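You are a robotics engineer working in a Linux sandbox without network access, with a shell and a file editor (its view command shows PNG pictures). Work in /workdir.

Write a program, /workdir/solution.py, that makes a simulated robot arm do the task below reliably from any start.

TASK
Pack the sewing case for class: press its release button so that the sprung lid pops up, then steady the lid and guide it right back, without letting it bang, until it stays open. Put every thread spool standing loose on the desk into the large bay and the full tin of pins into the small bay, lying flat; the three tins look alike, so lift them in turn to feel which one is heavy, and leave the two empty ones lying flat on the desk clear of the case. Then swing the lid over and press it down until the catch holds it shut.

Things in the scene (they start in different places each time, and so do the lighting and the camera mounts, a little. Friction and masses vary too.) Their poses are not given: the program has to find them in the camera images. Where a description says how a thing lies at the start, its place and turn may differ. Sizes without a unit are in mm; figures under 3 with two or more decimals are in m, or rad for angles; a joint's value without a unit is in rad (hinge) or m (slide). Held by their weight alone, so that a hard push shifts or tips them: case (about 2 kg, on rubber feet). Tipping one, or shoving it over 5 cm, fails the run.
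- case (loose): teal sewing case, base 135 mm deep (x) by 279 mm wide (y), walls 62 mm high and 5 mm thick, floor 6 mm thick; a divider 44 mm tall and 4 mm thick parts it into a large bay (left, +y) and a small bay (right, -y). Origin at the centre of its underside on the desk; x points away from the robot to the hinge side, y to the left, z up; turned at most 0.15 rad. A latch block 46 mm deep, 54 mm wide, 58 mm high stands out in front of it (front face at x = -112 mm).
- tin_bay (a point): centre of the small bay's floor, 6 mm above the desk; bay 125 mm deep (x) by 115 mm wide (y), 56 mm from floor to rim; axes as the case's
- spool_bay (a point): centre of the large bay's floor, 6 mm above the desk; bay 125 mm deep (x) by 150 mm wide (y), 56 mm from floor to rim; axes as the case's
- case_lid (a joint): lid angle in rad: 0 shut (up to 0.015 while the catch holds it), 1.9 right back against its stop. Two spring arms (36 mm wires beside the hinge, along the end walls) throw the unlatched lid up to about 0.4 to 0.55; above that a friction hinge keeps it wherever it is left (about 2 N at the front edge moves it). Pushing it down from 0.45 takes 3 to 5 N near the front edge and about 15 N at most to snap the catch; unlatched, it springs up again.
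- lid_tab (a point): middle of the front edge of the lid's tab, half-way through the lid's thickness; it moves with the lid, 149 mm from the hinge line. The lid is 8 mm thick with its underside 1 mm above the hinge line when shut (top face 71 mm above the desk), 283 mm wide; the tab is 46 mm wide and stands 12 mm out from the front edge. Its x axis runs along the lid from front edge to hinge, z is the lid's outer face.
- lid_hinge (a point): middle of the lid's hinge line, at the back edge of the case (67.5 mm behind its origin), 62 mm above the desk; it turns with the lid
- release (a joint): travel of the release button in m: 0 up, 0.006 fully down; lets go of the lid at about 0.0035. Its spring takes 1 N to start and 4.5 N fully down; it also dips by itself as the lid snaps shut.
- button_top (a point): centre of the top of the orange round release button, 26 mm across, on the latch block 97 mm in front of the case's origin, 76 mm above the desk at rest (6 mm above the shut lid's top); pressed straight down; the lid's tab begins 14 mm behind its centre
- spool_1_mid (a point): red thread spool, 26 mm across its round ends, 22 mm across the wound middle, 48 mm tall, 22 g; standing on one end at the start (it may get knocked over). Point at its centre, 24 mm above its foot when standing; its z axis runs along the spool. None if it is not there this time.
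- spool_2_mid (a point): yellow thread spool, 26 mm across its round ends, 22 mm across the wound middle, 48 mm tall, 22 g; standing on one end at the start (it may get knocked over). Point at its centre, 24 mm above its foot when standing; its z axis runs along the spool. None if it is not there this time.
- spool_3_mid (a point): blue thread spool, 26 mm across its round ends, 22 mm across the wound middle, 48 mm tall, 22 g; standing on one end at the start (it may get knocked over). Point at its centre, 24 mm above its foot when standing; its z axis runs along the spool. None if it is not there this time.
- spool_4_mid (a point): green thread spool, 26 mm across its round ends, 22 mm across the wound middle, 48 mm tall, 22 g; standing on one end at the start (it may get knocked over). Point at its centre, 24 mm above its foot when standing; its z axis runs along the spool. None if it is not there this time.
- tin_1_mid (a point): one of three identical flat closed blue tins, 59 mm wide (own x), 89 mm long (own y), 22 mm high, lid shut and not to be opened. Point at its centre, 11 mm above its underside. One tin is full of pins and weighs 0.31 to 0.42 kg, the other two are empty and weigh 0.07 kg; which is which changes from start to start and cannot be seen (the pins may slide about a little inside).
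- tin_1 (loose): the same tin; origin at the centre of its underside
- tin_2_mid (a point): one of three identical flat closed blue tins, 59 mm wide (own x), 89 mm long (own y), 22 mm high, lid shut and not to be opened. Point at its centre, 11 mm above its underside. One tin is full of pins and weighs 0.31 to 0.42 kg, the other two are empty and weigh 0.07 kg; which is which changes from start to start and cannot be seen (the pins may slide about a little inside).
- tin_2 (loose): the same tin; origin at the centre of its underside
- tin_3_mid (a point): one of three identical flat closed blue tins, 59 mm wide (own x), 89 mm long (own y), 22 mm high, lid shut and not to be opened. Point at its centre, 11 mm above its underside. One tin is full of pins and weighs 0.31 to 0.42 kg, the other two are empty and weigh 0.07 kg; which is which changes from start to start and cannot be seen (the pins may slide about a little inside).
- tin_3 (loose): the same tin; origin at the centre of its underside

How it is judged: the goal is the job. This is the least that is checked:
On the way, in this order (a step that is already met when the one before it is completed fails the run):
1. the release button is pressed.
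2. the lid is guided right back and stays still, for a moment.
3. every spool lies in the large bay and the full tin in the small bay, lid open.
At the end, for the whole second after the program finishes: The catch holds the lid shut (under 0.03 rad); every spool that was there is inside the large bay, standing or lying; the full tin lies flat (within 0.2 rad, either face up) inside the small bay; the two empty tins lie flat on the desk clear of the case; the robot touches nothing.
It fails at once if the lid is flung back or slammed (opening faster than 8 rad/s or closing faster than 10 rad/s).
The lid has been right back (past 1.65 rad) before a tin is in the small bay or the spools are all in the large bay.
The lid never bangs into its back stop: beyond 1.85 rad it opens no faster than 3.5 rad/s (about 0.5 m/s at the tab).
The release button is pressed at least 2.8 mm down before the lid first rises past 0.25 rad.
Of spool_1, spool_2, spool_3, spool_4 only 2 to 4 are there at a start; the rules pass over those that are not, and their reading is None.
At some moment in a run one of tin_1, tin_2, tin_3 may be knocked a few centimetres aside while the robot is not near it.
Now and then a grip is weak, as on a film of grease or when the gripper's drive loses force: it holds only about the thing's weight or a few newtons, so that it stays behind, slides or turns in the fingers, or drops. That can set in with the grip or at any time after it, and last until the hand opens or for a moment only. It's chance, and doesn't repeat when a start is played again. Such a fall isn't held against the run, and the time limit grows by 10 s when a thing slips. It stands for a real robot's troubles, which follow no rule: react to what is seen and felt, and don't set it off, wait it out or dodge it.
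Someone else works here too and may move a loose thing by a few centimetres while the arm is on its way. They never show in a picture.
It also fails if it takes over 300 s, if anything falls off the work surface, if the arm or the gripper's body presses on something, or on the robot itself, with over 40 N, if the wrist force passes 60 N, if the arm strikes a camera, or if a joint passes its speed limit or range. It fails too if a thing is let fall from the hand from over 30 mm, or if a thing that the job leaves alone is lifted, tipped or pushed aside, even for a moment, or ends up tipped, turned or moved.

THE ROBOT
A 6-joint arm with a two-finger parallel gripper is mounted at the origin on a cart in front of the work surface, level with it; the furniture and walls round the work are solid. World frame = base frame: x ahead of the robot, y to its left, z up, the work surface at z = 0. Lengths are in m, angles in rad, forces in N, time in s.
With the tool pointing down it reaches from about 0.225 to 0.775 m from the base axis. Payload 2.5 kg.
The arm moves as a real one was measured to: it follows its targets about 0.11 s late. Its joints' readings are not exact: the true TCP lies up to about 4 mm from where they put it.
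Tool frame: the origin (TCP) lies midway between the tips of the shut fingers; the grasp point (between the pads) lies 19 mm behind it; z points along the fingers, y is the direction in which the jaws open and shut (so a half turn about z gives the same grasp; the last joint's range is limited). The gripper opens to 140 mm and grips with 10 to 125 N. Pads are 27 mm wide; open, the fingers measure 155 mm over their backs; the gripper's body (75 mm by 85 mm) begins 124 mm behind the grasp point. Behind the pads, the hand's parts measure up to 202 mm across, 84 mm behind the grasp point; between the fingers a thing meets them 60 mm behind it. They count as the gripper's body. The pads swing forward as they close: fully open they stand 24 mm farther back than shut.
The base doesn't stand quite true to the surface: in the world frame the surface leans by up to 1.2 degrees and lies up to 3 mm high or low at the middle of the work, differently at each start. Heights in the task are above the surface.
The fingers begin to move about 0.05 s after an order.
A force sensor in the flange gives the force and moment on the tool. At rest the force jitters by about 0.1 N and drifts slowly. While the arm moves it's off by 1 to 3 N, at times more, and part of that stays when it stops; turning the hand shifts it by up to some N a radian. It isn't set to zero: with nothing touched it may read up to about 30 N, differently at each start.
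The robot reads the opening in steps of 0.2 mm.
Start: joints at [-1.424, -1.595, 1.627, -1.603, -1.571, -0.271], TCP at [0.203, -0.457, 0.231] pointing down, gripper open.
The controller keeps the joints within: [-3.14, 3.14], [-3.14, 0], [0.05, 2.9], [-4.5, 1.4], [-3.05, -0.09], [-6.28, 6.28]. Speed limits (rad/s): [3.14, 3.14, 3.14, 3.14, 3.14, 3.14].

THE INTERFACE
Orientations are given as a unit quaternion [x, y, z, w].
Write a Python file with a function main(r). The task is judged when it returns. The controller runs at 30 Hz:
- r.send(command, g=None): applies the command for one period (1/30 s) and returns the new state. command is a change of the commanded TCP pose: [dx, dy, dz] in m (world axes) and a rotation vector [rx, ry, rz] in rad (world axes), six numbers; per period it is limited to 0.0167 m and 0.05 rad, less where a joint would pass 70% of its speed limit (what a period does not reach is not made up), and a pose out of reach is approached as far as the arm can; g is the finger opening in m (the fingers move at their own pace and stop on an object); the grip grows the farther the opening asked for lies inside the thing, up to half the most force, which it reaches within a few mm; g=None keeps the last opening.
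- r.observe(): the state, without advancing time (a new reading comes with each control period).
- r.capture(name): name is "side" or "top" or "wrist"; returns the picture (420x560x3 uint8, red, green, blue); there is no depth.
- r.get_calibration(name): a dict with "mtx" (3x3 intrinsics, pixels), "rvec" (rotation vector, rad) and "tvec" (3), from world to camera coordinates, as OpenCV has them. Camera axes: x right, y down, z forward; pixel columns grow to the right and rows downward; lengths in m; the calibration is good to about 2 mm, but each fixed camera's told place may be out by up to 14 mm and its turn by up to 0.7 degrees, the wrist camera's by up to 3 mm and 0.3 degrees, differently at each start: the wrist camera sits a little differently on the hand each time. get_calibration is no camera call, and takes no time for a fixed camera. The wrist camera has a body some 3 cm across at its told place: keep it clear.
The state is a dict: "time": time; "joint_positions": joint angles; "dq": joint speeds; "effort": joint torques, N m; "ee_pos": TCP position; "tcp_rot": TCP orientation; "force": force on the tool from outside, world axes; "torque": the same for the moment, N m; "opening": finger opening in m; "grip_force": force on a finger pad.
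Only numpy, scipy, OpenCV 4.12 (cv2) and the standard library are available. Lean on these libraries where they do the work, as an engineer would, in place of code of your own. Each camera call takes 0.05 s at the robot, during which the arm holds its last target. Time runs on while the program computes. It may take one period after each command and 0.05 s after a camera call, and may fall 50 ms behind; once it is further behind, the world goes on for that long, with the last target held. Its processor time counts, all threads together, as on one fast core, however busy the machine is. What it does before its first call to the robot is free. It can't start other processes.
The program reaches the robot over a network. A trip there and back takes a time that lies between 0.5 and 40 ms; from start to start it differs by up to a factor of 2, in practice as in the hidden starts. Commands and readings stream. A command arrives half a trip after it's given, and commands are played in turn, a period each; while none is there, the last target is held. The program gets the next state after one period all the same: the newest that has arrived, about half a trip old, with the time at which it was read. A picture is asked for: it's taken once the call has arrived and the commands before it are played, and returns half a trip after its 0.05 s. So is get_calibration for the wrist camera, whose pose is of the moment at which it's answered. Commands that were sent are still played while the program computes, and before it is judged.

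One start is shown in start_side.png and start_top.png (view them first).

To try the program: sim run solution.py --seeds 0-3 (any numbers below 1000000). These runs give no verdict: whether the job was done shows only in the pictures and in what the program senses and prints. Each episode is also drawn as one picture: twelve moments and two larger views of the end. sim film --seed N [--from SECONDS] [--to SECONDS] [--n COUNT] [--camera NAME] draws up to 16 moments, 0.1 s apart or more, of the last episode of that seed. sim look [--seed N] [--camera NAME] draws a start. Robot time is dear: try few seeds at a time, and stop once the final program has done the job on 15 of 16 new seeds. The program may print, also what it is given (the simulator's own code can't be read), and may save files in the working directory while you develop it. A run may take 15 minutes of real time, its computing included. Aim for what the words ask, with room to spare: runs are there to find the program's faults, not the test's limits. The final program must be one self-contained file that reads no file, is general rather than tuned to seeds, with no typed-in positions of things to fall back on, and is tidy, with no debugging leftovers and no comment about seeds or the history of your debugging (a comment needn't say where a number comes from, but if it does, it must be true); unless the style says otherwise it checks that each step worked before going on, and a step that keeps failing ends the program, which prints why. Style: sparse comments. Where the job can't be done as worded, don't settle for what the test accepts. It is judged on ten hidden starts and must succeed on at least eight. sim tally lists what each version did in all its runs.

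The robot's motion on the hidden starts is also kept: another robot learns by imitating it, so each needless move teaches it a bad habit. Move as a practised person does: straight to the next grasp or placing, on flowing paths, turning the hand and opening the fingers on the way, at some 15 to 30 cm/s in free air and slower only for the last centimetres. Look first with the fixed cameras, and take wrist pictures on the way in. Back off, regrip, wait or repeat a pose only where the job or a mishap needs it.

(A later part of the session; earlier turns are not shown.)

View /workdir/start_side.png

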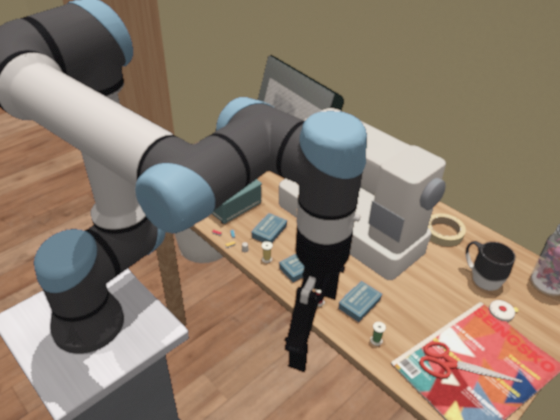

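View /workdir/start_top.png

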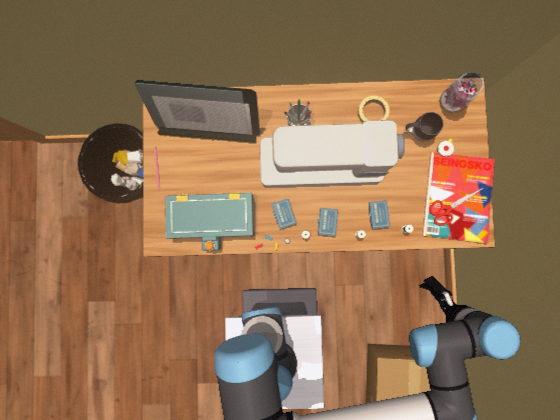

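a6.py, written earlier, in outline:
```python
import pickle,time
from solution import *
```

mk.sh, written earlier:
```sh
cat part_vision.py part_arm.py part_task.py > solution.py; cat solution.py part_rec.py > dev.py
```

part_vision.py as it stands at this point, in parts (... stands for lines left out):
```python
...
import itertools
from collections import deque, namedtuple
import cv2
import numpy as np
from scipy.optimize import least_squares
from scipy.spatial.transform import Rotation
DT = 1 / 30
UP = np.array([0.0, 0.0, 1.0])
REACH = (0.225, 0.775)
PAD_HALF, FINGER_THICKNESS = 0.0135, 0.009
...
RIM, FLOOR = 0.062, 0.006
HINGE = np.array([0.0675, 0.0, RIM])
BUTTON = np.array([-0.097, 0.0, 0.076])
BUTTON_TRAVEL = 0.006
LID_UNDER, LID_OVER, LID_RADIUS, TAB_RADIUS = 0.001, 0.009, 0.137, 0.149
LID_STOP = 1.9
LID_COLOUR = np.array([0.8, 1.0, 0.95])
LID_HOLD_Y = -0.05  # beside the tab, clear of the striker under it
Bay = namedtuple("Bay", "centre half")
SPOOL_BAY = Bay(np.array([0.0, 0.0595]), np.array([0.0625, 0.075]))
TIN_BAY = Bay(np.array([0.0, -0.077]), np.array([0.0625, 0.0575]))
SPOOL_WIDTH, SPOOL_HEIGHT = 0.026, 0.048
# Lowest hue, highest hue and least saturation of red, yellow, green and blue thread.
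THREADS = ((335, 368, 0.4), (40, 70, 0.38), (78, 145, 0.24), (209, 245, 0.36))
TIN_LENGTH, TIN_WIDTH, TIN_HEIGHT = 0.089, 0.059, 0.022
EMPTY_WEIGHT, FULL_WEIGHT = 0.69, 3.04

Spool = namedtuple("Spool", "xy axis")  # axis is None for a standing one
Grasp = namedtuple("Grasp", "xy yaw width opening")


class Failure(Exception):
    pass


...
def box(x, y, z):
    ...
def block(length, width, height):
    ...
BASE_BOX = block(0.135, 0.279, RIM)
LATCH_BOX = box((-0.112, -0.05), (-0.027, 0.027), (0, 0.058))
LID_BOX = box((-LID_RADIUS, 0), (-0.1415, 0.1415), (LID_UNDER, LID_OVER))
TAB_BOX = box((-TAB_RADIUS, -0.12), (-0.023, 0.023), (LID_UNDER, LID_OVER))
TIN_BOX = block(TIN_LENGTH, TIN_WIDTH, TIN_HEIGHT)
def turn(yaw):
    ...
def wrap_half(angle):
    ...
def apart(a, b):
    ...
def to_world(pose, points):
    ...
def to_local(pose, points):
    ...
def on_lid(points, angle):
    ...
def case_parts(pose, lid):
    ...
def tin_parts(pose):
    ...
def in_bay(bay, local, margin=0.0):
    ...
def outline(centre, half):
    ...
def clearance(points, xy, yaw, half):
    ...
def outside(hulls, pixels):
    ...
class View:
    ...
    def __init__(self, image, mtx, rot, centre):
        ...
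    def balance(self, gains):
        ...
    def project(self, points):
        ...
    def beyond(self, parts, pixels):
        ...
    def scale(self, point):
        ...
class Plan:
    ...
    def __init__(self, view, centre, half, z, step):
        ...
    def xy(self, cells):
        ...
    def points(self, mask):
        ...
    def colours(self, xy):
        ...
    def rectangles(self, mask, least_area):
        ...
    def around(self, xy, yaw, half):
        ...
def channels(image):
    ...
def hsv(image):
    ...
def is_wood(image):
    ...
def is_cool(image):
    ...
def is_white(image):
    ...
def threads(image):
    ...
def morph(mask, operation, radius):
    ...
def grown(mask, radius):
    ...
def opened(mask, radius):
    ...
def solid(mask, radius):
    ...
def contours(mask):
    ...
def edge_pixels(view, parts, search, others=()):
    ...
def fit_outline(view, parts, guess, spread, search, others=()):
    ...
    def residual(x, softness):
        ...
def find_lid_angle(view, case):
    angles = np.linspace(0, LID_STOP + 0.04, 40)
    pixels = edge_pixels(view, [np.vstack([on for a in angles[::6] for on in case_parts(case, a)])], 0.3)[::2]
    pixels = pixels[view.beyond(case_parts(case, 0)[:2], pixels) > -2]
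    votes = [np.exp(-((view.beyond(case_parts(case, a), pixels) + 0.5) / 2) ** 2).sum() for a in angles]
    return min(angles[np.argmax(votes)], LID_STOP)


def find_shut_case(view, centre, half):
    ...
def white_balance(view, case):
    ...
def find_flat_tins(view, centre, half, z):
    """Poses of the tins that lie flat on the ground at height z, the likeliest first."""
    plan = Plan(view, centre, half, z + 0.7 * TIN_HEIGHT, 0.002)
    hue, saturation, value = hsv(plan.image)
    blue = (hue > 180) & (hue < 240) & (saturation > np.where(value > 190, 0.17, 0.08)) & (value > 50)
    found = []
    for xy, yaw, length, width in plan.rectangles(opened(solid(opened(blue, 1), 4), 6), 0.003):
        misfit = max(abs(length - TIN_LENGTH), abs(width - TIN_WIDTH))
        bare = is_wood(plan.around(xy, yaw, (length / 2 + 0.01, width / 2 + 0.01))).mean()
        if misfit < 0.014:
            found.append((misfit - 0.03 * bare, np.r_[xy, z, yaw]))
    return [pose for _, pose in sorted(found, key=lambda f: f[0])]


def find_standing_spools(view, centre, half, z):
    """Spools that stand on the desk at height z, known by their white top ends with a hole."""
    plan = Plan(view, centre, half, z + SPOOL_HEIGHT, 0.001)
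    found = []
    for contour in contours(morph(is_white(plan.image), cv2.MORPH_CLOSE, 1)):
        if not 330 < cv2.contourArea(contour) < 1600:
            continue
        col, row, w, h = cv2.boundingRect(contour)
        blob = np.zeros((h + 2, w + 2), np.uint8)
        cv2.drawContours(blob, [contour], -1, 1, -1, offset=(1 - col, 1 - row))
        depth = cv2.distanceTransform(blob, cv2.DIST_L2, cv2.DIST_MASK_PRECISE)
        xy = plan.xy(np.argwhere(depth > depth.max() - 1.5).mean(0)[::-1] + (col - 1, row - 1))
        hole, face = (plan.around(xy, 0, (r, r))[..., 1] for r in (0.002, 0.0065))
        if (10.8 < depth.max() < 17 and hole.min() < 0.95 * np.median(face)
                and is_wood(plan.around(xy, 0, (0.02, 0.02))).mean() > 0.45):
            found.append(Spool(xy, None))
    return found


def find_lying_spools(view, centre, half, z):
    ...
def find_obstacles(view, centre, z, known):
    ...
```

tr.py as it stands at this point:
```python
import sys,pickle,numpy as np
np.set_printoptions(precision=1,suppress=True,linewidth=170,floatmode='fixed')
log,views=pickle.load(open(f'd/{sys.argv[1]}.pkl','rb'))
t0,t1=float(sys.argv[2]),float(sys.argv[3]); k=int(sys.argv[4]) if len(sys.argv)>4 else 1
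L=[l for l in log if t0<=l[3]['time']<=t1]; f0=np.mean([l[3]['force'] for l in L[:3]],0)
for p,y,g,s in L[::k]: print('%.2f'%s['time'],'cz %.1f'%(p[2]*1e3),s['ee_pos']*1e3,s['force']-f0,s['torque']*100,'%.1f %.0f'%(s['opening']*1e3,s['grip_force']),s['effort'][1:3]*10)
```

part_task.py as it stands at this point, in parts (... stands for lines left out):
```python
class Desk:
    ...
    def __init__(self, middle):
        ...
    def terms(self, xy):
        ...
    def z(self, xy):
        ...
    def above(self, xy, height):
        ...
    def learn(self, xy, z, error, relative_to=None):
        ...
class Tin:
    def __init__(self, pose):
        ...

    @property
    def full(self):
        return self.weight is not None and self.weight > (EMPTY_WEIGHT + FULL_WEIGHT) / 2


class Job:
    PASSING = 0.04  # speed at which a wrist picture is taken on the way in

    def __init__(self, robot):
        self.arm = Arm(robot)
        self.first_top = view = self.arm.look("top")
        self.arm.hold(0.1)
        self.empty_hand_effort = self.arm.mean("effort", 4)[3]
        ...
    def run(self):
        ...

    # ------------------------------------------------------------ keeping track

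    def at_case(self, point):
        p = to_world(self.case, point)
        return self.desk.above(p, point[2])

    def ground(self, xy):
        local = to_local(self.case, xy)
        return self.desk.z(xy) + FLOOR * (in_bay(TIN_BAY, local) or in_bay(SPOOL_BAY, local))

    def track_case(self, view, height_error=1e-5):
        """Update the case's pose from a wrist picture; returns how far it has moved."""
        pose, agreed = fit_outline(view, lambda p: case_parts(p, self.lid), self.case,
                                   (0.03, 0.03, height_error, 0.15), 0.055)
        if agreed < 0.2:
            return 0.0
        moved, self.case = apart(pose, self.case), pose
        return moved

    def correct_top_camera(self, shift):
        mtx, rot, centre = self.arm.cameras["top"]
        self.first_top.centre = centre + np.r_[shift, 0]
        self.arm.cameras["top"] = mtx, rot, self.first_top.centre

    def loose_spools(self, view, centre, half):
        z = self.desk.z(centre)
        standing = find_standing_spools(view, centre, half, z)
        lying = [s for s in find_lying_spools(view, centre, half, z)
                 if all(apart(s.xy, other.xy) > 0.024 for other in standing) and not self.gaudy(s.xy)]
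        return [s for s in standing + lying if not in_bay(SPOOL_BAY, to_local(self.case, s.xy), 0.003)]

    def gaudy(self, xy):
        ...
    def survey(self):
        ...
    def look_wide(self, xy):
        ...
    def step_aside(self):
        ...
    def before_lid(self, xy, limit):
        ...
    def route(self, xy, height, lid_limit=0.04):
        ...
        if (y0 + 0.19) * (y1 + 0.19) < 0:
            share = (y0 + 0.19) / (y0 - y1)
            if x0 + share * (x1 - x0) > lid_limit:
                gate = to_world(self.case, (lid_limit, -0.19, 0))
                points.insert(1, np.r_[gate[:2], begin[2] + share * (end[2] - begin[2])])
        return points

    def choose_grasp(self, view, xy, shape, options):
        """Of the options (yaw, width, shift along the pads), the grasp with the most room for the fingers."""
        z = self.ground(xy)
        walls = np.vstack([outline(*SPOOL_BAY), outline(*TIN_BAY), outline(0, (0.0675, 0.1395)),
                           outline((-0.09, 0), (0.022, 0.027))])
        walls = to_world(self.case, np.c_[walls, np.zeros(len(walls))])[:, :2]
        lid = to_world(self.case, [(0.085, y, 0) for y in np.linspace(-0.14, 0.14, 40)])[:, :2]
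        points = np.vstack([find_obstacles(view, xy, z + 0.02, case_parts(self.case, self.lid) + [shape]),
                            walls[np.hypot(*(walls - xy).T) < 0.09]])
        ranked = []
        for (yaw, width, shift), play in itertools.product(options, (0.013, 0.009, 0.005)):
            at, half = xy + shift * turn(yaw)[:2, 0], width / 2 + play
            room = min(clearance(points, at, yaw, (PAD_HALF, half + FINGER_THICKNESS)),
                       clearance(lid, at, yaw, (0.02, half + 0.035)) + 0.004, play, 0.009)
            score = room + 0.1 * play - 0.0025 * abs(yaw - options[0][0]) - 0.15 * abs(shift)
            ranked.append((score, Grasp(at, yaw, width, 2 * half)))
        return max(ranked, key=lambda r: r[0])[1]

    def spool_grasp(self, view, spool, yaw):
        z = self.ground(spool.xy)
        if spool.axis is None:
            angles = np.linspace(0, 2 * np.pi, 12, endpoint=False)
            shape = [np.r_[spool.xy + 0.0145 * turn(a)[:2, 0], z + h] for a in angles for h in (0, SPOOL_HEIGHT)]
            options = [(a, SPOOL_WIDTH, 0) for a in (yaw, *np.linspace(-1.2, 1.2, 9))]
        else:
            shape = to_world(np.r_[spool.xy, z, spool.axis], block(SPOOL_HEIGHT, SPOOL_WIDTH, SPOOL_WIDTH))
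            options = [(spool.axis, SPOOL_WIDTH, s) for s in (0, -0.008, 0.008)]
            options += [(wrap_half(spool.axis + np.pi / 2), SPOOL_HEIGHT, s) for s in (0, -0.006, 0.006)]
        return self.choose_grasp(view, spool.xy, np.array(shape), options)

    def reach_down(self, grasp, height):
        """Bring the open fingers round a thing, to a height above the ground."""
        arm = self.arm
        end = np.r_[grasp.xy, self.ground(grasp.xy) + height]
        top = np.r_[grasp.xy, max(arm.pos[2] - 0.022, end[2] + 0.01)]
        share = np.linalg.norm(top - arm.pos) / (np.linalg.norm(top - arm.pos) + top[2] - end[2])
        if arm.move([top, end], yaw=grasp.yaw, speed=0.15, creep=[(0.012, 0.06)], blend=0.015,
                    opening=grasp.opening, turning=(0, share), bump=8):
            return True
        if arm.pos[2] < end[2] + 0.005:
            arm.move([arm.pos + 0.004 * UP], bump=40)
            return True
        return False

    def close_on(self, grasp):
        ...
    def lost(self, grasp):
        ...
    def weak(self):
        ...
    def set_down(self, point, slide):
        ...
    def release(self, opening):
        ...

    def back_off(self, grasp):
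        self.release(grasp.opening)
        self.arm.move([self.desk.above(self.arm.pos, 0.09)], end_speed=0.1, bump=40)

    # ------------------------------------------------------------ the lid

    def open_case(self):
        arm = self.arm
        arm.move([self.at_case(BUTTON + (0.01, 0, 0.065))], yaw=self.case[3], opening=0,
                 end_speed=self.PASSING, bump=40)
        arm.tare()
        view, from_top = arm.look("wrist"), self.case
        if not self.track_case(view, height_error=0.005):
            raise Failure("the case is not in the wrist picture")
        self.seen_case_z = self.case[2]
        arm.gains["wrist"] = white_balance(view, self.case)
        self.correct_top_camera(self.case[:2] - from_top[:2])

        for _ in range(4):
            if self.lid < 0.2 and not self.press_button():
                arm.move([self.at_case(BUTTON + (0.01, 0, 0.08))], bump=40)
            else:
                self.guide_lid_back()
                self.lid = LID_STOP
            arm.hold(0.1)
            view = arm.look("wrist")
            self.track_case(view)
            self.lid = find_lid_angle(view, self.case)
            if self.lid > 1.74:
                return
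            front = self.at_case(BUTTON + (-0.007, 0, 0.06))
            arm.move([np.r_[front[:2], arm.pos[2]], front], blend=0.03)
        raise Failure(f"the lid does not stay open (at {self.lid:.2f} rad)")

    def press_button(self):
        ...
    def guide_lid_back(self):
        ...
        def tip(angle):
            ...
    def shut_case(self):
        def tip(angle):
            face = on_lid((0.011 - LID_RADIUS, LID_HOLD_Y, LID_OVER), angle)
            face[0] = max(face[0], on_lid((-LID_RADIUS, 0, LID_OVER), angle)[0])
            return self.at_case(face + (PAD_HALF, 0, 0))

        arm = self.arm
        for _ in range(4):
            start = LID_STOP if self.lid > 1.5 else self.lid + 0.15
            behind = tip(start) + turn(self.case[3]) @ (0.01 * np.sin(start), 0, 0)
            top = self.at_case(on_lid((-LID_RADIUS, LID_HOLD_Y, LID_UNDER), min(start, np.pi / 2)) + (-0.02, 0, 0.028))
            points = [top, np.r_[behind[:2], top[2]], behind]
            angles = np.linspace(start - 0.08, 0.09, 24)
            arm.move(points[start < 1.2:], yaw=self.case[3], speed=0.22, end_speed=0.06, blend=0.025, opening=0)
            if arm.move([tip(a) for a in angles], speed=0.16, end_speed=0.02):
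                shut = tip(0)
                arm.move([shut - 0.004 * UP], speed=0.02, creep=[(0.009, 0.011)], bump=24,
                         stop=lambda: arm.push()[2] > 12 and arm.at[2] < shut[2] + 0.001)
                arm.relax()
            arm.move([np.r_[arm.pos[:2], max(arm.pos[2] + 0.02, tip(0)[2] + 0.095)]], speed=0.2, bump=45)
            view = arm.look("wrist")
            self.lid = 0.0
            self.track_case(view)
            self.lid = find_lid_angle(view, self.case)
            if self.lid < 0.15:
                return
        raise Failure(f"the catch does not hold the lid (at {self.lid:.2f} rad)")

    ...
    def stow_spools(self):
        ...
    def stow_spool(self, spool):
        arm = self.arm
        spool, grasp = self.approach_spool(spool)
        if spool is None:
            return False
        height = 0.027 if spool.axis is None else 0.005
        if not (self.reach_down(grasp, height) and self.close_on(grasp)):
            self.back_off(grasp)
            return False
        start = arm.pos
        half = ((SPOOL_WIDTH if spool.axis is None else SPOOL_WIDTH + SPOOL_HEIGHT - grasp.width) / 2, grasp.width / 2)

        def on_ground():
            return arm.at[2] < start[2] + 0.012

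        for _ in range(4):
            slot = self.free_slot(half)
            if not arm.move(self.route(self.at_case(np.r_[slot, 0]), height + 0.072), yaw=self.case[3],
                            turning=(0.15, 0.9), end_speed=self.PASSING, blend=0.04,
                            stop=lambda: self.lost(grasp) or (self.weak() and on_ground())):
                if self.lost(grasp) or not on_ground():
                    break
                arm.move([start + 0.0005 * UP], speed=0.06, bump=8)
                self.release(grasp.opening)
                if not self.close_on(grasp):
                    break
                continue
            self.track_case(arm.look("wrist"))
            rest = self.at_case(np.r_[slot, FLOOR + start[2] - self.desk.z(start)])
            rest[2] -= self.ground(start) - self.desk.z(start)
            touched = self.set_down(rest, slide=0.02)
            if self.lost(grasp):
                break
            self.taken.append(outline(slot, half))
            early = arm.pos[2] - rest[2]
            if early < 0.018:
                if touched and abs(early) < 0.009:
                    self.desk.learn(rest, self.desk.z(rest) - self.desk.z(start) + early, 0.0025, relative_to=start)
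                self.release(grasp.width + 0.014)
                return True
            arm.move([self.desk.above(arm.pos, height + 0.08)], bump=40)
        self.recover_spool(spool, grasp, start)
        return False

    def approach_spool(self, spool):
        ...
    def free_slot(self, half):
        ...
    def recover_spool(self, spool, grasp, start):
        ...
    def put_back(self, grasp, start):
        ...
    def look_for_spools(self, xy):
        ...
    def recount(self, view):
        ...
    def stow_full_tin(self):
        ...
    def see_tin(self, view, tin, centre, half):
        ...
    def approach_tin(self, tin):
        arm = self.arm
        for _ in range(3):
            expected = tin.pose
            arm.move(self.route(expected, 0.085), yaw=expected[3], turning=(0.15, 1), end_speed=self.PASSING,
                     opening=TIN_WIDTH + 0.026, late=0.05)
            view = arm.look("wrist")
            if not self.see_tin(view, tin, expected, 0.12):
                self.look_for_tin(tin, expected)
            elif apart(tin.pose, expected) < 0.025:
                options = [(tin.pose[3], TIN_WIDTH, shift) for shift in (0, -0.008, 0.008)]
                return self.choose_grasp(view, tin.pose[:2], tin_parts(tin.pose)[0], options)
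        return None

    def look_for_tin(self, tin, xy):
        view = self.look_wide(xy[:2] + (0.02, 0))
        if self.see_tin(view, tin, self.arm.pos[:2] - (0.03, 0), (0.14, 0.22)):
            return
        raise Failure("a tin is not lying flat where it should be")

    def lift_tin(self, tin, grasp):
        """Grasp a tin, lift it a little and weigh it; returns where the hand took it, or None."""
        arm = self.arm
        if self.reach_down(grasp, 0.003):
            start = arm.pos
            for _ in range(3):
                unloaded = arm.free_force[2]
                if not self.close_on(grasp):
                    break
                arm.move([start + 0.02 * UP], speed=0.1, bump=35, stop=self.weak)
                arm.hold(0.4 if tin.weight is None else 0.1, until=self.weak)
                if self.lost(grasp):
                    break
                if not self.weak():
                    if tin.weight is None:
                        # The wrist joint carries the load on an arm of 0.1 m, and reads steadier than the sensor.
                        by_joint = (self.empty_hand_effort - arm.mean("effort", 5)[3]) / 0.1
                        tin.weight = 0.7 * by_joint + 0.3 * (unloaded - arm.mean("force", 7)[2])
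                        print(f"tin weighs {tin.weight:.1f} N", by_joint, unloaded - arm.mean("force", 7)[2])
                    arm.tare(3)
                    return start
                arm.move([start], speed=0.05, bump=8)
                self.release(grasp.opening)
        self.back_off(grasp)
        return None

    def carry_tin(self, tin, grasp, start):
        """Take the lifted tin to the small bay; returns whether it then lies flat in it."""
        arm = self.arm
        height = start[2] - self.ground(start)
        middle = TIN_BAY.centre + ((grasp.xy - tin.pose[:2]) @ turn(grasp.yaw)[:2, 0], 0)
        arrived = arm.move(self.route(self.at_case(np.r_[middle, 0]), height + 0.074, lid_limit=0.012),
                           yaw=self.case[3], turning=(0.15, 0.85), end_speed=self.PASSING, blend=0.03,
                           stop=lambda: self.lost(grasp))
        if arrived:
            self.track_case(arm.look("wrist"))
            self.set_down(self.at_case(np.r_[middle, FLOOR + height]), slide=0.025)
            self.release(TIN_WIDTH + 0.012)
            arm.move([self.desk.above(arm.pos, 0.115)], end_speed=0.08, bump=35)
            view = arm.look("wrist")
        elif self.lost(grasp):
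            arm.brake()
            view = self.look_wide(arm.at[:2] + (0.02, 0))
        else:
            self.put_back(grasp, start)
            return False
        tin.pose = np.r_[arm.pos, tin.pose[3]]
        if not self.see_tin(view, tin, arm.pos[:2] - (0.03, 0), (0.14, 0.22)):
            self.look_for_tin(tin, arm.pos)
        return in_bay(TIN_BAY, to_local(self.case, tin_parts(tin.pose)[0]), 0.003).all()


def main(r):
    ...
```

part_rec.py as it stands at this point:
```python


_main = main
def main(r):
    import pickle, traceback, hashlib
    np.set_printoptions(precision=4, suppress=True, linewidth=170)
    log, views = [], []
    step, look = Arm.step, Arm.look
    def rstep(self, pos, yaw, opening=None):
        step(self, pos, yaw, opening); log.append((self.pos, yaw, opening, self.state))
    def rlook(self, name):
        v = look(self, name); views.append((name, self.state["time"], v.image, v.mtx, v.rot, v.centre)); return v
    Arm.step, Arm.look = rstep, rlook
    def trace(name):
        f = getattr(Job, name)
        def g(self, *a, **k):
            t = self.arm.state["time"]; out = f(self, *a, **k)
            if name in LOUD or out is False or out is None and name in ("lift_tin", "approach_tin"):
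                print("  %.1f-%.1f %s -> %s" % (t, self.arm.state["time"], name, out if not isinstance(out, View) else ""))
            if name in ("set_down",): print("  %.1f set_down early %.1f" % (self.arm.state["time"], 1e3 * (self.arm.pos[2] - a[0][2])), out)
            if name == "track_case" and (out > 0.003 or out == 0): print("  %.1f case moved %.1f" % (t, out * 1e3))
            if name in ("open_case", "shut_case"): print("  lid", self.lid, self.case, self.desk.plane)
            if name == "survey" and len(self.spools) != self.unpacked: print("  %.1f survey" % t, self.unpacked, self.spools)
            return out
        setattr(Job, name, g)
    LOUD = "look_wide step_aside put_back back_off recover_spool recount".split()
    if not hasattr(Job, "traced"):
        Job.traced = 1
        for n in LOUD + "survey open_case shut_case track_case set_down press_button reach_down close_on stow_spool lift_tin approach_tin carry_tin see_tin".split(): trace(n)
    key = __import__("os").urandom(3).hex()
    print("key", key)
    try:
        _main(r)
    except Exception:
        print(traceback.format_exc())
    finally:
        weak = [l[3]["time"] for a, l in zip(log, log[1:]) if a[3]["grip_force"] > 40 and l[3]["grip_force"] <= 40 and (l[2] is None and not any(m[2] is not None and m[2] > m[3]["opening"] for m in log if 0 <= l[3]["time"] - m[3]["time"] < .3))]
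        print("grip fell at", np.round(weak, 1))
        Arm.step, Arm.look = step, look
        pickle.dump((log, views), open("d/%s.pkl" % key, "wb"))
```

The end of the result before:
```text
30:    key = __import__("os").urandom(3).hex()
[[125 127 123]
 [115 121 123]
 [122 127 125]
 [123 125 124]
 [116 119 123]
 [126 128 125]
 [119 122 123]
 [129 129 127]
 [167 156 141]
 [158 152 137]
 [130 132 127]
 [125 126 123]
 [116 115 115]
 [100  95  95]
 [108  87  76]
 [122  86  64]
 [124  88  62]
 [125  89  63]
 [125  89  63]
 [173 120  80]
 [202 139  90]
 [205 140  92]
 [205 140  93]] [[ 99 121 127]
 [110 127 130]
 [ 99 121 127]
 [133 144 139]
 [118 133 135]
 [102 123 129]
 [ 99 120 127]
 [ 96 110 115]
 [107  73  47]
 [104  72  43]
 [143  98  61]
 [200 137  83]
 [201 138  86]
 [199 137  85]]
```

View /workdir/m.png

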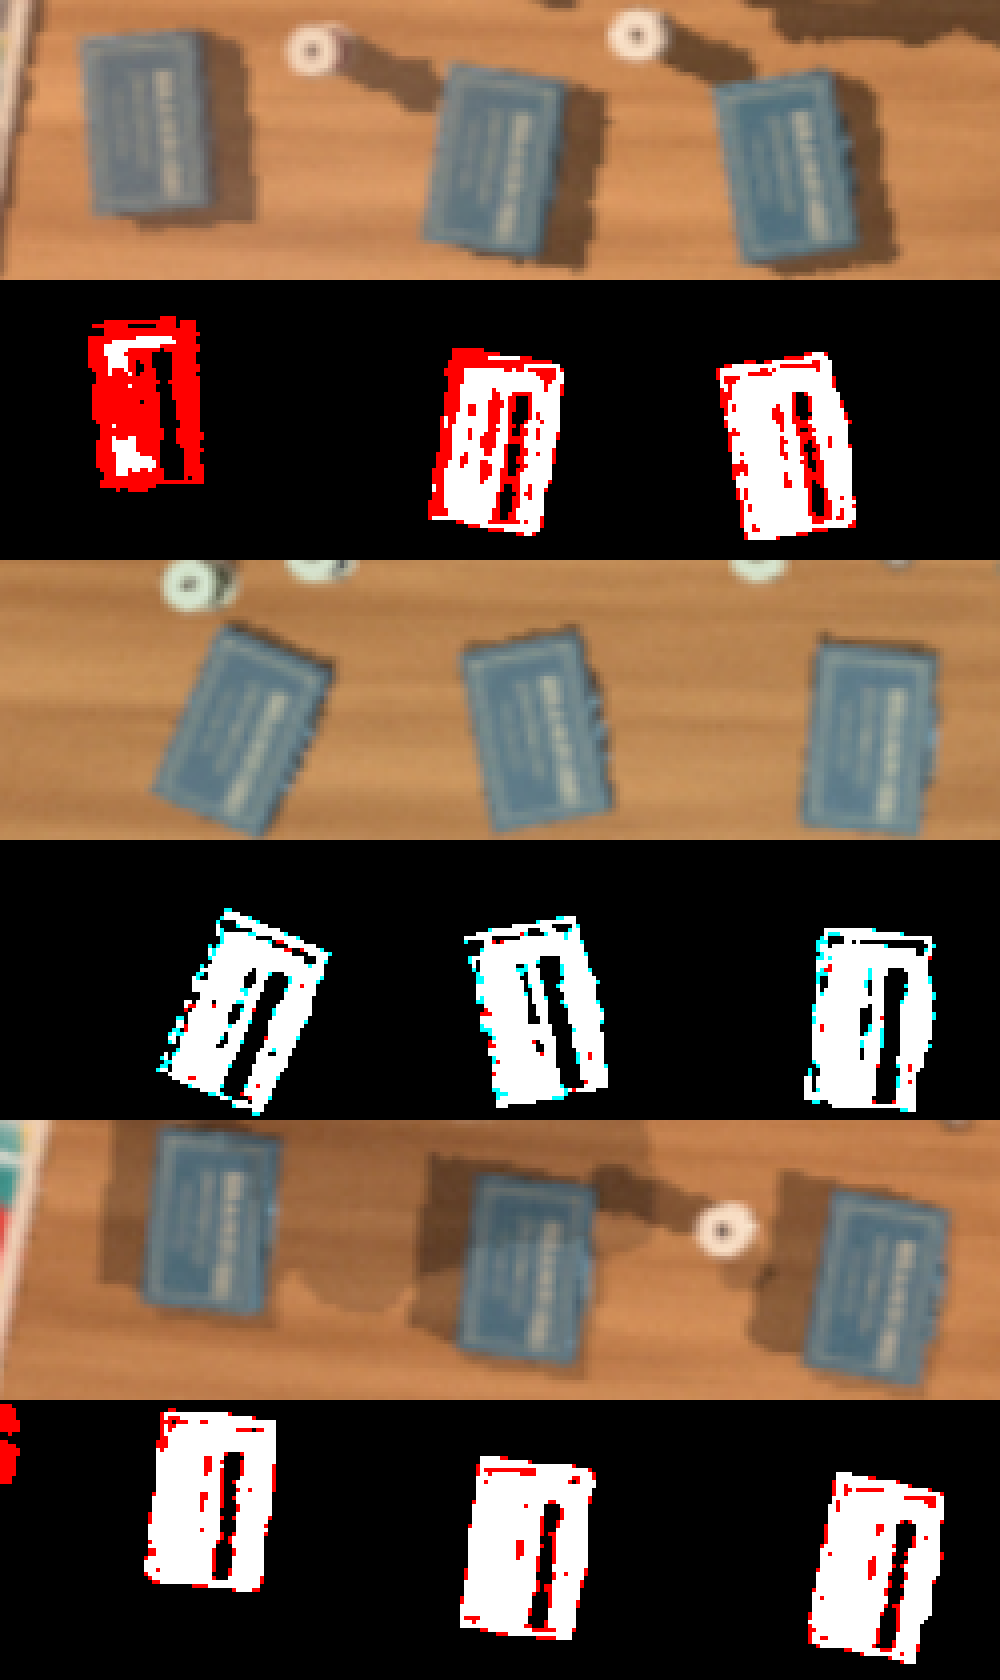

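```bash
cd /workdir; python3 - <<'E'
s=open('part_vision.py').read()
def rep(a,b,n=1):
    global s
    assert s.count(a)>=1,a
    s=s.replace(a,b)
a=s.index("    found = []\n    for xy, yaw, length, width in plan.rectangles(opened(solid(opened(blue"); b=s.index("def find_standing")
s=s[:a]+'''    # Glare can turn a tin grey, so a patch of the right size on bare desk also counts.
    dull = ~is_wood(plan.image) & (value > 50) & (saturation < 0.55)
    found = []
    for mask, least_bare in ((opened(solid(opened(blue, 1), 4), 6), 0), (opened(dull, 9), 0.55)):
        for xy, yaw, length, width in plan.rectangles(mask, 0.003):
            misfit = max(abs(length - TIN_LENGTH), abs(width - TIN_WIDTH))
            bare = is_wood(plan.around(xy, yaw, (length / 2 + 0.01, width / 2 + 0.01))).mean()
            if misfit < 0.014 and bare >= least_bare and all(apart(xy, pose) > 0.04 for _, pose in found):
                found.append((misfit - 0.03 * bare, np.r_[xy, z, yaw]))
    return [pose for _, pose in sorted(found, key=lambda f: f[0])]


'''+s[b:]
open('part_vision.py','w').write(s)
E
sh mk.sh; python3 a6.py | head -24 | awk -F']' '{print substr($3,1,5)}' | tr '\n' ';'; sim run dev.py --seeds 20,5,17,13
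```

```text
 3 2 ; 3 3 ; 3 3 ; 3 2 ; 3 4 ; 3 3 ; 3 4 ; 3 3 ; 3 3 ; 3 4 ; 3 3 ; 3 3 ; 3 4 ; 3 3 ; 3 2 ; 5 2 ; 3 4 ; 3 4 ; 3 2 ; 3 3 ; 3 3 ; 3 3 ; 3 4 ; 3 4 ;seed 20: ran (52.59 s, 0.15 s of it while the program computed)
  peaks (forces smoothed over 0.04 s; joint_speed as a share of its limit): {'wrist_N': 21.39, 'joint_speed': 0.58}; upsets: ['spool_1 was moved 26 mm at 8.8 s']
  printed:
    key 4a8e00
      3.3 case moved 14.7
      lid 1.8902564102564103 [ 0.4865  0.267  -0.0018  0.0138] [-0.0012  0.0006 -0.004 ]
      14.5 set_down early -2.1 True
      23.5 set_down early -0.5 True
      32.8 set_down early -2.1 True
    tin weighs 0.9 N 0.7083040264831864 1.2829968758636259
      38.2 set_down early 0.8 True
    tin weighs 3.8 N 3.5749821346111688 4.269064158328896
      45.5 set_down early -0.4 True
      lid 0.0 [ 0.4879  0.2671 -0.0018  0.0123] [ 0.0013  0.0059 -0.0097]
    The case is packed and shut.
    grip fell at []
seed 5: ran (55.08 s, 0.14 s of it while the program computed)
  peaks (forces smoothed over 0.04 s; joint_speed as a share of its limit): {'wrist_N': 21.53, 'joint_speed': 0.58}
  printed:
    key f6c953
      3.2 case moved 3.3
      lid 1.8405128205128205 [0.5728 0.214  0.002  0.0804] [ 0.003  -0.0005  0.0086]
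      13.6 set_down early 6.1 True
      21.8 set_down early 1.4 True
      30.4 set_down early 0.8 True
    tin weighs 0.7 N 0.5644866834111983 1.098305069669098
      35.6 set_down early 0.8 True
    tin weighs 0.9 N 0.6620427810896823 1.425687356669401
      39.9 set_down early 0.7 True
    tin weighs 3.3 N 3.2294213541572603 3.5023521689013486
      48.0 set_down early -0.5 True
      lid 0.0 [0.5742 0.2133 0.002  0.081 ] [-0.0001  0.0042  0.0185]
    The case is packed and shut.
    grip fell at []
seed 17: ran (53.15 s, 0.14 s of it while the program computed)
  peaks (forces smoothed over 0.04 s; joint_speed as a share of its limit): {'wrist_N': 22.79, 'joint_speed': 0.58}; upsets: ['tin_2 knocked at 44.2 s']
  printed:
    key d1c418
      3.2 case moved 15.5
      lid 1.8902564102564103 [ 0.4886  0.2141  0.006  -0.0419] [ 0.0036 -0.0013  0.0097]
      13.2 set_down early 5.1 True
      21.1 set_down early 1.0 True
      30.0 set_down early -0.5 True
      39.1 set_down early -0.6 True
    tin weighs 3.3 N 3.184690938768888 3.482768698247373
      46.1 set_down early 0.8 True
      lid 0.04974358974358974 [ 0.4902  0.2149  0.0061 -0.0443] [0.0016 0.0038 0.0174]
    The case is packed and shut.
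    grip fell at []
seed 13: ran (45.61 s, 0.15 s of it while the program computed)
  peaks (forces smoothed over 0.04 s; joint_speed as a share of its limit): {'wrist_N': 21.68, 'joint_speed': 0.58}; upsets: ['case was moved 32 mm at 2.4 s']
  printed:
    key bbd74b
      3.2 case moved 50.7
      lid 1.8902564102564103 [0.546  0.1714 0.0022 0.1161] [ 0.0024 -0.0012  0.0054]
      14.0 set_down early 0.2 True
      22.3 set_down early -0.3 True
      31.1 set_down early 0.2 True
    tin weighs 3.8 N 3.8487341686974164 3.7096523736579483
      38.5 set_down early 1.0 True
      lid 0.0 [0.5467 0.1706 0.0022 0.1105] [ 0.0018 -0.0034  0.0065]
    The case is packed and shut.
    grip fell at []
seed 5 drawn, picture: /workdir/pics/film_10_5.png
seed 13 drawn, picture: /workdir/pics/film_10_13.png
seed 17 drawn, picture: /workdir/pics/film_10_17.png
seed 20 drawn, picture: /workdir/pics/film_10_20.png
4 run
```

```bash
cd /workdir; cat > plot.py <<'E'
import sys,pickle,cv2,numpy as np
log,views=pickle.load(open(f'd/{sys.argv[1]}.pkl','rb'))
t=np.array([l[3]['time'] for l in log]); p=np.array([l[3]['ee_pos'] for l in log]); o=np.array([l[3]['opening'] for l in log]); f=np.array([l[3]['force'] for l in log]); yaw=np.array([l[1] for l in log])
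v=np.linalg.norm(np.diff(p,axis=0),axis=1)/np.maximum(np.diff(t),1e-3); v=np.r_[0,v]
im=np.full((1000,1800,3),255,np.uint8); X=t/t[-1]*1780+10
def pl(y,y0,k,c): cv2.polylines(im,[np.int32(np.c_[X,y0-y*k])],False,c,1,cv2.LINE_AA); cv2.line(im,(0,y0),(1800,y0),(200,200,200))
pl(v,200,600,(0,0,200)); pl(p[:,2],420,800,(200,0,0)); pl(o,420,800,(0,150,0)); pl(np.linalg.norm(f-np.median(f,0),axis=1),560,4,(0,0,0)); pl(yaw,620,60,(150,0,150))
for s in range(0,int(t[-1]),2): cv2.putText(im,str(s),(int(s/t[-1]*1780+10),215),0,.4,(0,0,0))
for w in views: cv2.circle(im,(int(w[1]/t[-1]*1780+10),225),3,(0,120,255) if w[0]=='top' else (0,0,0),-1)
cv2.polylines(im,[np.int32(np.c_[450-p[:,1]*900,980-p[:,2]*900])],False,(0,0,0),1,cv2.LINE_AA)
cv2.polylines(im,[np.int32(np.c_[1300-p[:,1]*900,1000-(p[:,0]-.3)*800])],False,(0,0,0),1,cv2.LINE_AA)
cv2.imwrite('m.png',im)
E
python3 plot.py f6c953; cat > a8.py <<'E'
from a6 import *
_,A=load('203592'); area=(0.5,0),(0.275,0.775)
v=View(cv2.imread(f'pics/look_18.png')[...,::-1].copy(),A[0].mtx,A[0].rot,A[0].centre)
c=find_shut_case(v,*area); v.balance(white_balance(v,c)); print(find_flat_tins(v,*area,0))
E
python3 a8.py
```

View /workdir/m.png

```text
[array([ 0.4685, -0.3857,  0.    , -0.2981]), array([ 0.5052, -0.0535,  0.    , -0.3221]), array([ 0.5003, -0.2189,  0.    , -0.2289]), array([ 0.7044,  0.4655,  0.    , -0.2429]), array([ 0.4134, -0.5601,  0.    ,  1.1479])]
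```

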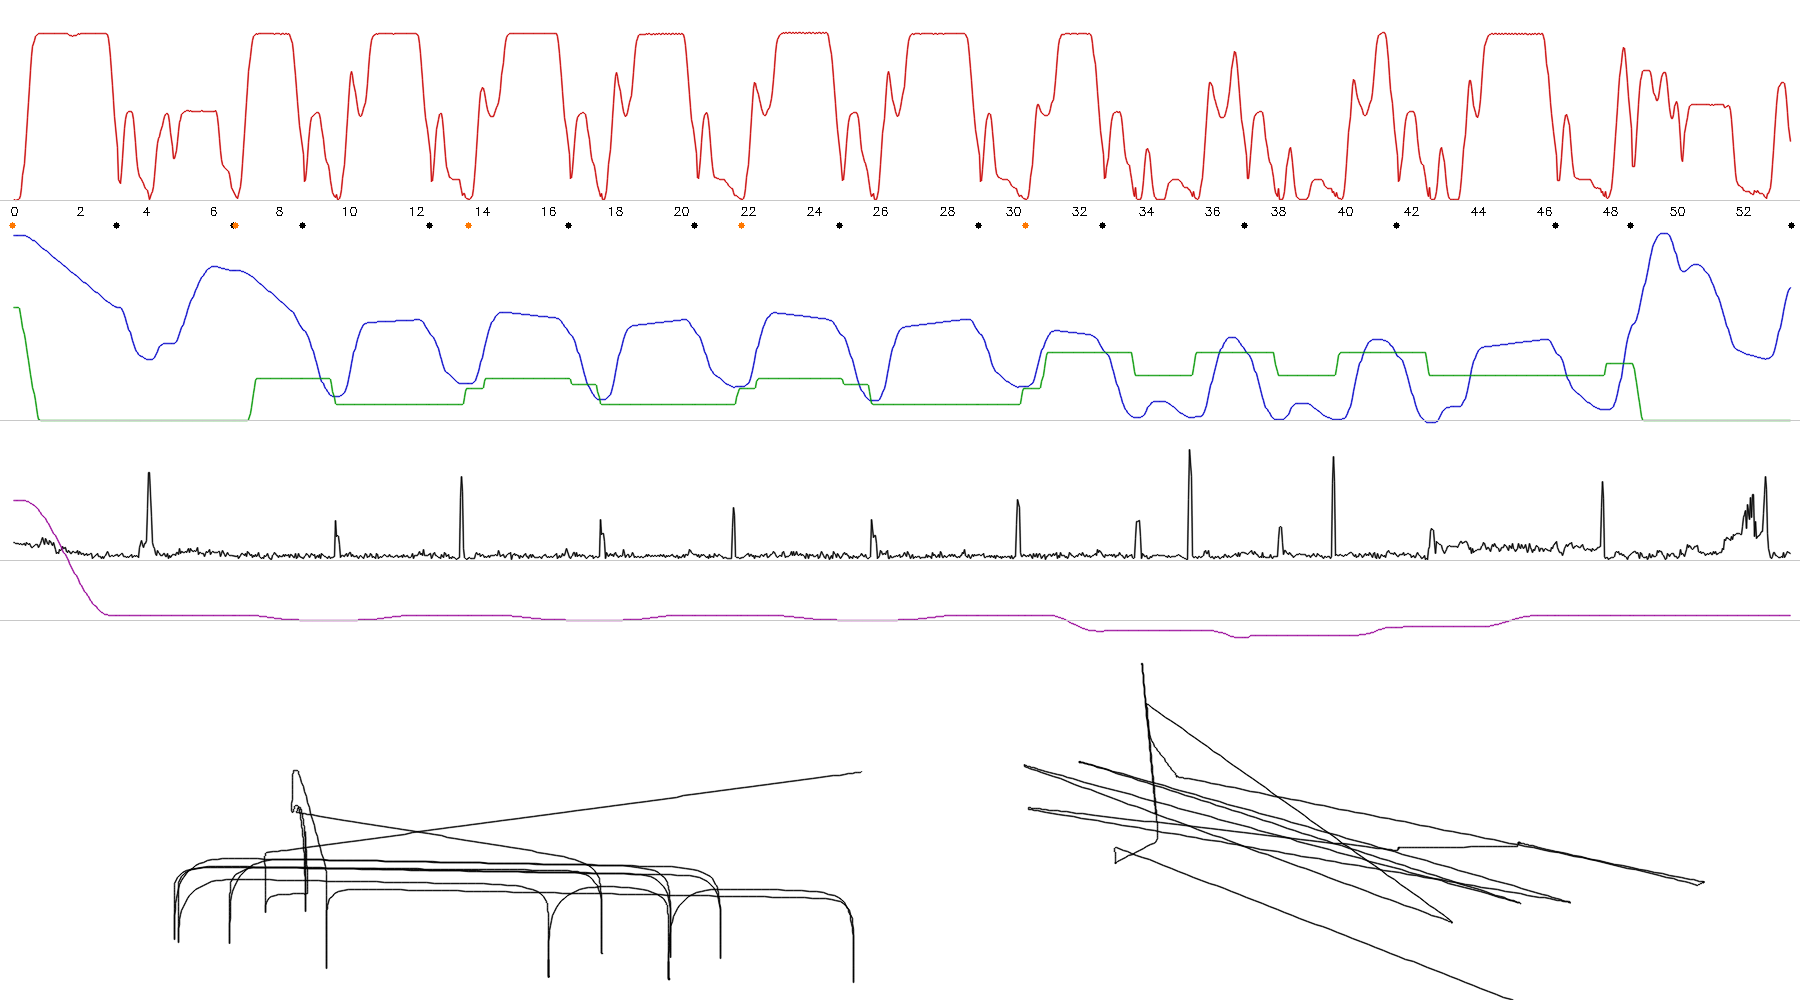

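```bash
cd /workdir; python3 - <<'E'
def rep(a,b,n=1):
    global s
    assert s.count(a)>=1,a
    s=s.replace(a,b)
s=open('part_vision.py').read()
rep('"xy yaw width opening")','"xy yaw width opening room")')
rep("[np.vstack([on for a in angles[::6] for on in case_parts(case, a)])], 0.3)[::2]","[np.vstack([part for a in angles[::6] for part in case_parts(case, a)])], 0.3)[::2]")
open('part_vision.py','w').write(s)
s=open('part_task.py').read()
rep("PASSING = 0.04","PASSING = 0.06")
a=s.index("    def ground(self"); b=s.index("    def correct_top_camera")
s=s[:a]+'''    def ground(self, xy):
        """Height of the desk or of a bay's floor."""
        local = to_local(self.case, xy)
        return self.desk.z(xy) + FLOOR * (in_bay(TIN_BAY, local) or in_bay(SPOOL_BAY, local))

    def under(self, spool):
        """Height of what a spool rests on, which after a fall may be a tin."""
        half = (TIN_LENGTH / 2, TIN_WIDTH / 2)
        on_tin = spool.axis is not None and any(np.all(np.abs(to_local(t.pose, spool.xy)) < half) for t in self.tins)
        return self.ground(spool.xy) + TIN_HEIGHT * on_tin

    def track_case(self, view, search=0.055, height_error=1e-5):
        """Update the case's pose from a wrist picture; returns whether it was seen."""
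        pose, agreed = fit_outline(view, lambda p: case_parts(p, self.lid), self.case,
                                   (0.04, 0.04, height_error, 0.15), search)
        if agreed > 0.25:
            self.case = pose
        return agreed > 0.25

'''+s[b:]
a=s.index("    def correct_top_camera"); b=s.index("    def loose_spools")
s=s[:a]+'''    def correct_top_camera(self, view, case):
        """Shift the top camera so that its picture of the shut case agrees with the wrist camera's."""
        pose, agreed = fit_outline(view, lambda p: case_parts(p, 0), case, (0.02, 0.02, 1e-5, 0.02), 0.045)
        if agreed > 0.25:
            shift = np.r_[case[:2] - pose[:2], 0]
            mtx, rot, centre = self.arm.cameras["top"]
            self.first_top.centre = centre + shift
            self.arm.cameras["top"] = mtx, rot, centre + shift
            for tin in self.tins:
                tin.pose[:3] += shift
            print("top shift", shift, agreed)

'''+s[b:]
rep('''        z = self.desk.z(centre)
        standing = find_standing_spools(view, centre, half, z)
        lying = [s for s in find_lying_spools(view, centre, half, z)
''','''        standing = find_standing_spools(view, centre, half, self.desk.z(centre))
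        lying = [s for s in find_lying_spools(view, centre, half, self.under(Spool(centre[:2], 0)))
''')
rep('''    def choose_grasp(self, view, xy, shape, options):''','''    def choose_grasp(self, view, xy, z, shape, options):''')
rep('''        z = self.ground(xy)
        walls''','''        walls''')
rep('''        points = np.vstack([find_obstacles(view, xy, z + 0.02, case_parts(self.case, self.lid) + [shape]),
                            walls[np.hypot(*(walls - xy).T) < 0.09]])
''','''        known = case_parts(self.case, self.lid) + [shape]
        if z > self.desk.z(xy) + 0.015:
            known += [tin_parts(t.pose)[0] for t in self.tins]
        points = np.vstack([find_obstacles(view, xy, z + 0.02, known), walls[np.hypot(*(walls - xy).T) < 0.09]])
''')
rep("Grasp(at, yaw, width, 2 * half)","Grasp(at, yaw, width, 2 * half, room)")
rep("        z = self.ground(spool.xy)\n        if spool.axis","        z = self.under(spool)\n        if spool.axis")
rep("self.choose_grasp(view, spool.xy, np.array","self.choose_grasp(view, spool.xy, z, np.array")
rep("self.choose_grasp(view, tin.pose[:2], tin_parts","self.choose_grasp(view, tin.pose[:2], self.ground(tin.pose), tin_parts")
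rep('''    def reach_down(self, grasp, height):
        """Bring the open fingers round a thing, to a height above the ground."""
        arm = self.arm
        end = np.r_[grasp.xy, self.ground(grasp.xy) + height]
''','''    def reach_down(self, grasp, z):
        """Bring the open fingers down round a thing, feeling the way where there is little room."""
        arm = self.arm
        end = np.r_[grasp.xy, z]
        creep = (0.012, 0.06) if grasp.room > 0.003 else (0.065, 0.035)
''')
rep("creep=[(0.012, 0.06)]","creep=[creep]")
rep("self.reach_down(grasp, height) and","self.reach_down(grasp, ground + height) and")
rep("        height = 0.027 if spool.axis is None else 0.005\n","        ground, height = self.under(spool), 0.027 if spool.axis is None else 0.005\n")
rep('''            rest = self.at_case(np.r_[slot, FLOOR + start[2] - self.desk.z(start)])
            rest[2] -= self.ground(start) - self.desk.z(start)
''','''            rest = self.at_case(np.r_[slot, FLOOR + start[2] - ground])
''')
rep("self.reach_down(grasp, 0.003)","self.reach_down(grasp, self.ground(tin.pose) + 0.003)")
a=s.index("    def open_case"); b=s.index("        for _ in range(4):\n            if self.lid < 0.2")
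s=s[:a]+'''    def approach_button(self):
        """Move above the button and look at the case; returns a top picture of the same moment."""
        arm = self.arm
        for _ in range(3):
            expected, above = self.case, self.at_case(BUTTON + (0.008, 0, 0.062))
            arm.move([above + 0.025 * UP, above][apart(arm.pos, above) < 0.1:], yaw=self.case[3], opening=0,
                     end_speed=self.PASSING, bump=40)
            arm.tare()
            view, top = arm.look("wrist"), arm.look("top")
            if self.track_case(view, search=0.08, height_error=0.005) and apart(self.case, expected) < 0.055:
                self.seen_case_z = self.case[2]
                arm.gains["wrist"] = white_balance(view, self.case)
                return top
        raise Failure("the case is not in the wrist picture")

    def open_case(self):
        arm = self.arm
        top, shut = self.approach_button(), self.case
'''+s[b:]
rep('''            if self.lid > 1.74:
                return
''','''            if self.lid > 1.74:
                self.correct_top_camera(top, shut)
                return
''')
rep('''            self.set_down(self.at_case(np.r_[middle, FLOOR + height]), slide=0.025)
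''','''            rest = self.at_case(np.r_[middle, FLOOR + height])
            felt_flat = self.set_down(rest, slide=0.025) and abs(arm.pos[2] - rest[2]) < 0.004 and not self.lost(grasp)
''')
rep('''        if arrived:
            self.track''','''        felt_flat = False
        if arrived:
            self.track''')
rep('''(0.14, 0.22)):
            self.look_for_tin(tin, arm.pos)''','''(0.14, 0.22)):
            if felt_flat:
                return True
            self.look_for_tin(tin, arm.pos)''')
open('part_task.py','w').write(s)

s=open('part_rec.py').read()
rep('''            t = self.arm.state["time"]; out''','''            c0 = self.case; t = self.arm.state["time"]; out''')
rep('''(out > 0.003 or out == 0): print("  %.1f case moved %.1f" % (t, out * 1e3))''','''apart(c0, self.case) > 0.003: print("  %.1f case moved %.1f" % (t, apart(c0, self.case) * 1e3))
            if name == "reach_down" and (a[0].room < 0.006 or abs(a[0].yaw) > 0.35): print("  %.1f" % t, a[0])''')
rep('''        step(self, pos, yaw, opening); log''','''        if opening is not None: inj["g"] = opening
        if inj["left"] == 0 and inj["drops"] and self.state["grip_force"] > 40 and pos[2] > 0.012:
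            kind, lim, n = inj["drops"][0]
            loc = to_local(inj["job"].case, self.at)[1]
            hit = {"y": loc > lim and pos[2] > .06, "z": pos[2] > lim and loc < -.15}[kind[1]]
            if hit and (kind[0] == "t") == (self.state["opening"] > 0.05):
                print("  %.1f INJECT" % self.state["time"], inj["drops"].pop(0)); inj["left"] = n + 1; inj["w"] = self.state["opening"] + (0.012 if n < 9 else 0.0037)
        if inj["left"]:
            inj["left"] -= 1; opening = inj["w"] if inj["left"] else inj["g"]
        step(self, pos, yaw, opening); log''')
rep('''    log, views = [], []
''','''    log, views = [], []
    inj = dict(left=0, g=0, drops=list(DROPS))
    run = Job.run
    def rrun(self): inj["job"] = self; Job.run = run; run(self)
    Job.run = rrun
''')
s="\nDROPS = []\n"+s
open('part_rec.py','w').write(s)
E
sh mk.sh; sed 's/^DROPS = \[\]/DROPS = [("sy",-0.12,6),("sy",0.02,6),("sy",-0.33,6),("sz",0.04,14),("sy",-0.26,6),("ty",-0.24,6)]/' dev.py > inj.py; sim run inj.py --seeds 9
```

```text
seed 9: ran (1.46 s)
  peaks (forces smoothed over 0.04 s; joint_speed as a share of its limit): {'wrist_N': 0.02, 'joint_speed': 0.0}
  printed:
    key 0ed593
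    Traceback (most recent call last):
      File "/workdir/inj.py", line 1140, in main
        _main(r)
        ~~~~~^^^
      File "/workdir/inj.py", line 1087, in main
        Job(r).run()
        ~~~~~~~~~~^^
      File "/workdir/inj.py", line 1103, in rrun
        def rrun(self): inj["job"] = self; Job.run = run; run(self)
                                                          ~~~^^^^^^
      File "/workdir/inj.py", line 579, in run
        self.open_case()
        ~~~~~~~~~~~~~~^^
      File "/workdir/inj.py", line 1123, in g
        c0 = self.case; t = self.arm.state["time"]; out = f(self, *a, **k)
                                                          ~^^^^^^^^^^^^^^^
      File "/workdir/inj.py", line 772, in open_case
        top, shut = self.approach_button(), self.case
                    ~~~~~~~~~~~~~~~~~~~~^^
      File "/workdir/inj.py", line 760, in approach_button
        arm.move([above + 0.025 * UP, above][apart(arm.pos, above) < 0.1:], yaw=self.case[3], opening=0,
                 ~~~~~~~~~~~~~~~~~~~~~~~~~~~^^^^^^^^^^^^^^^^^^^^^^^^^^^^^^
    TypeError: slice indices must be integers or None or have an __index__ method
    
    grip fell at []
seed 9 drawn, picture: /workdir/pics/film_11_9.png
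1 run
```

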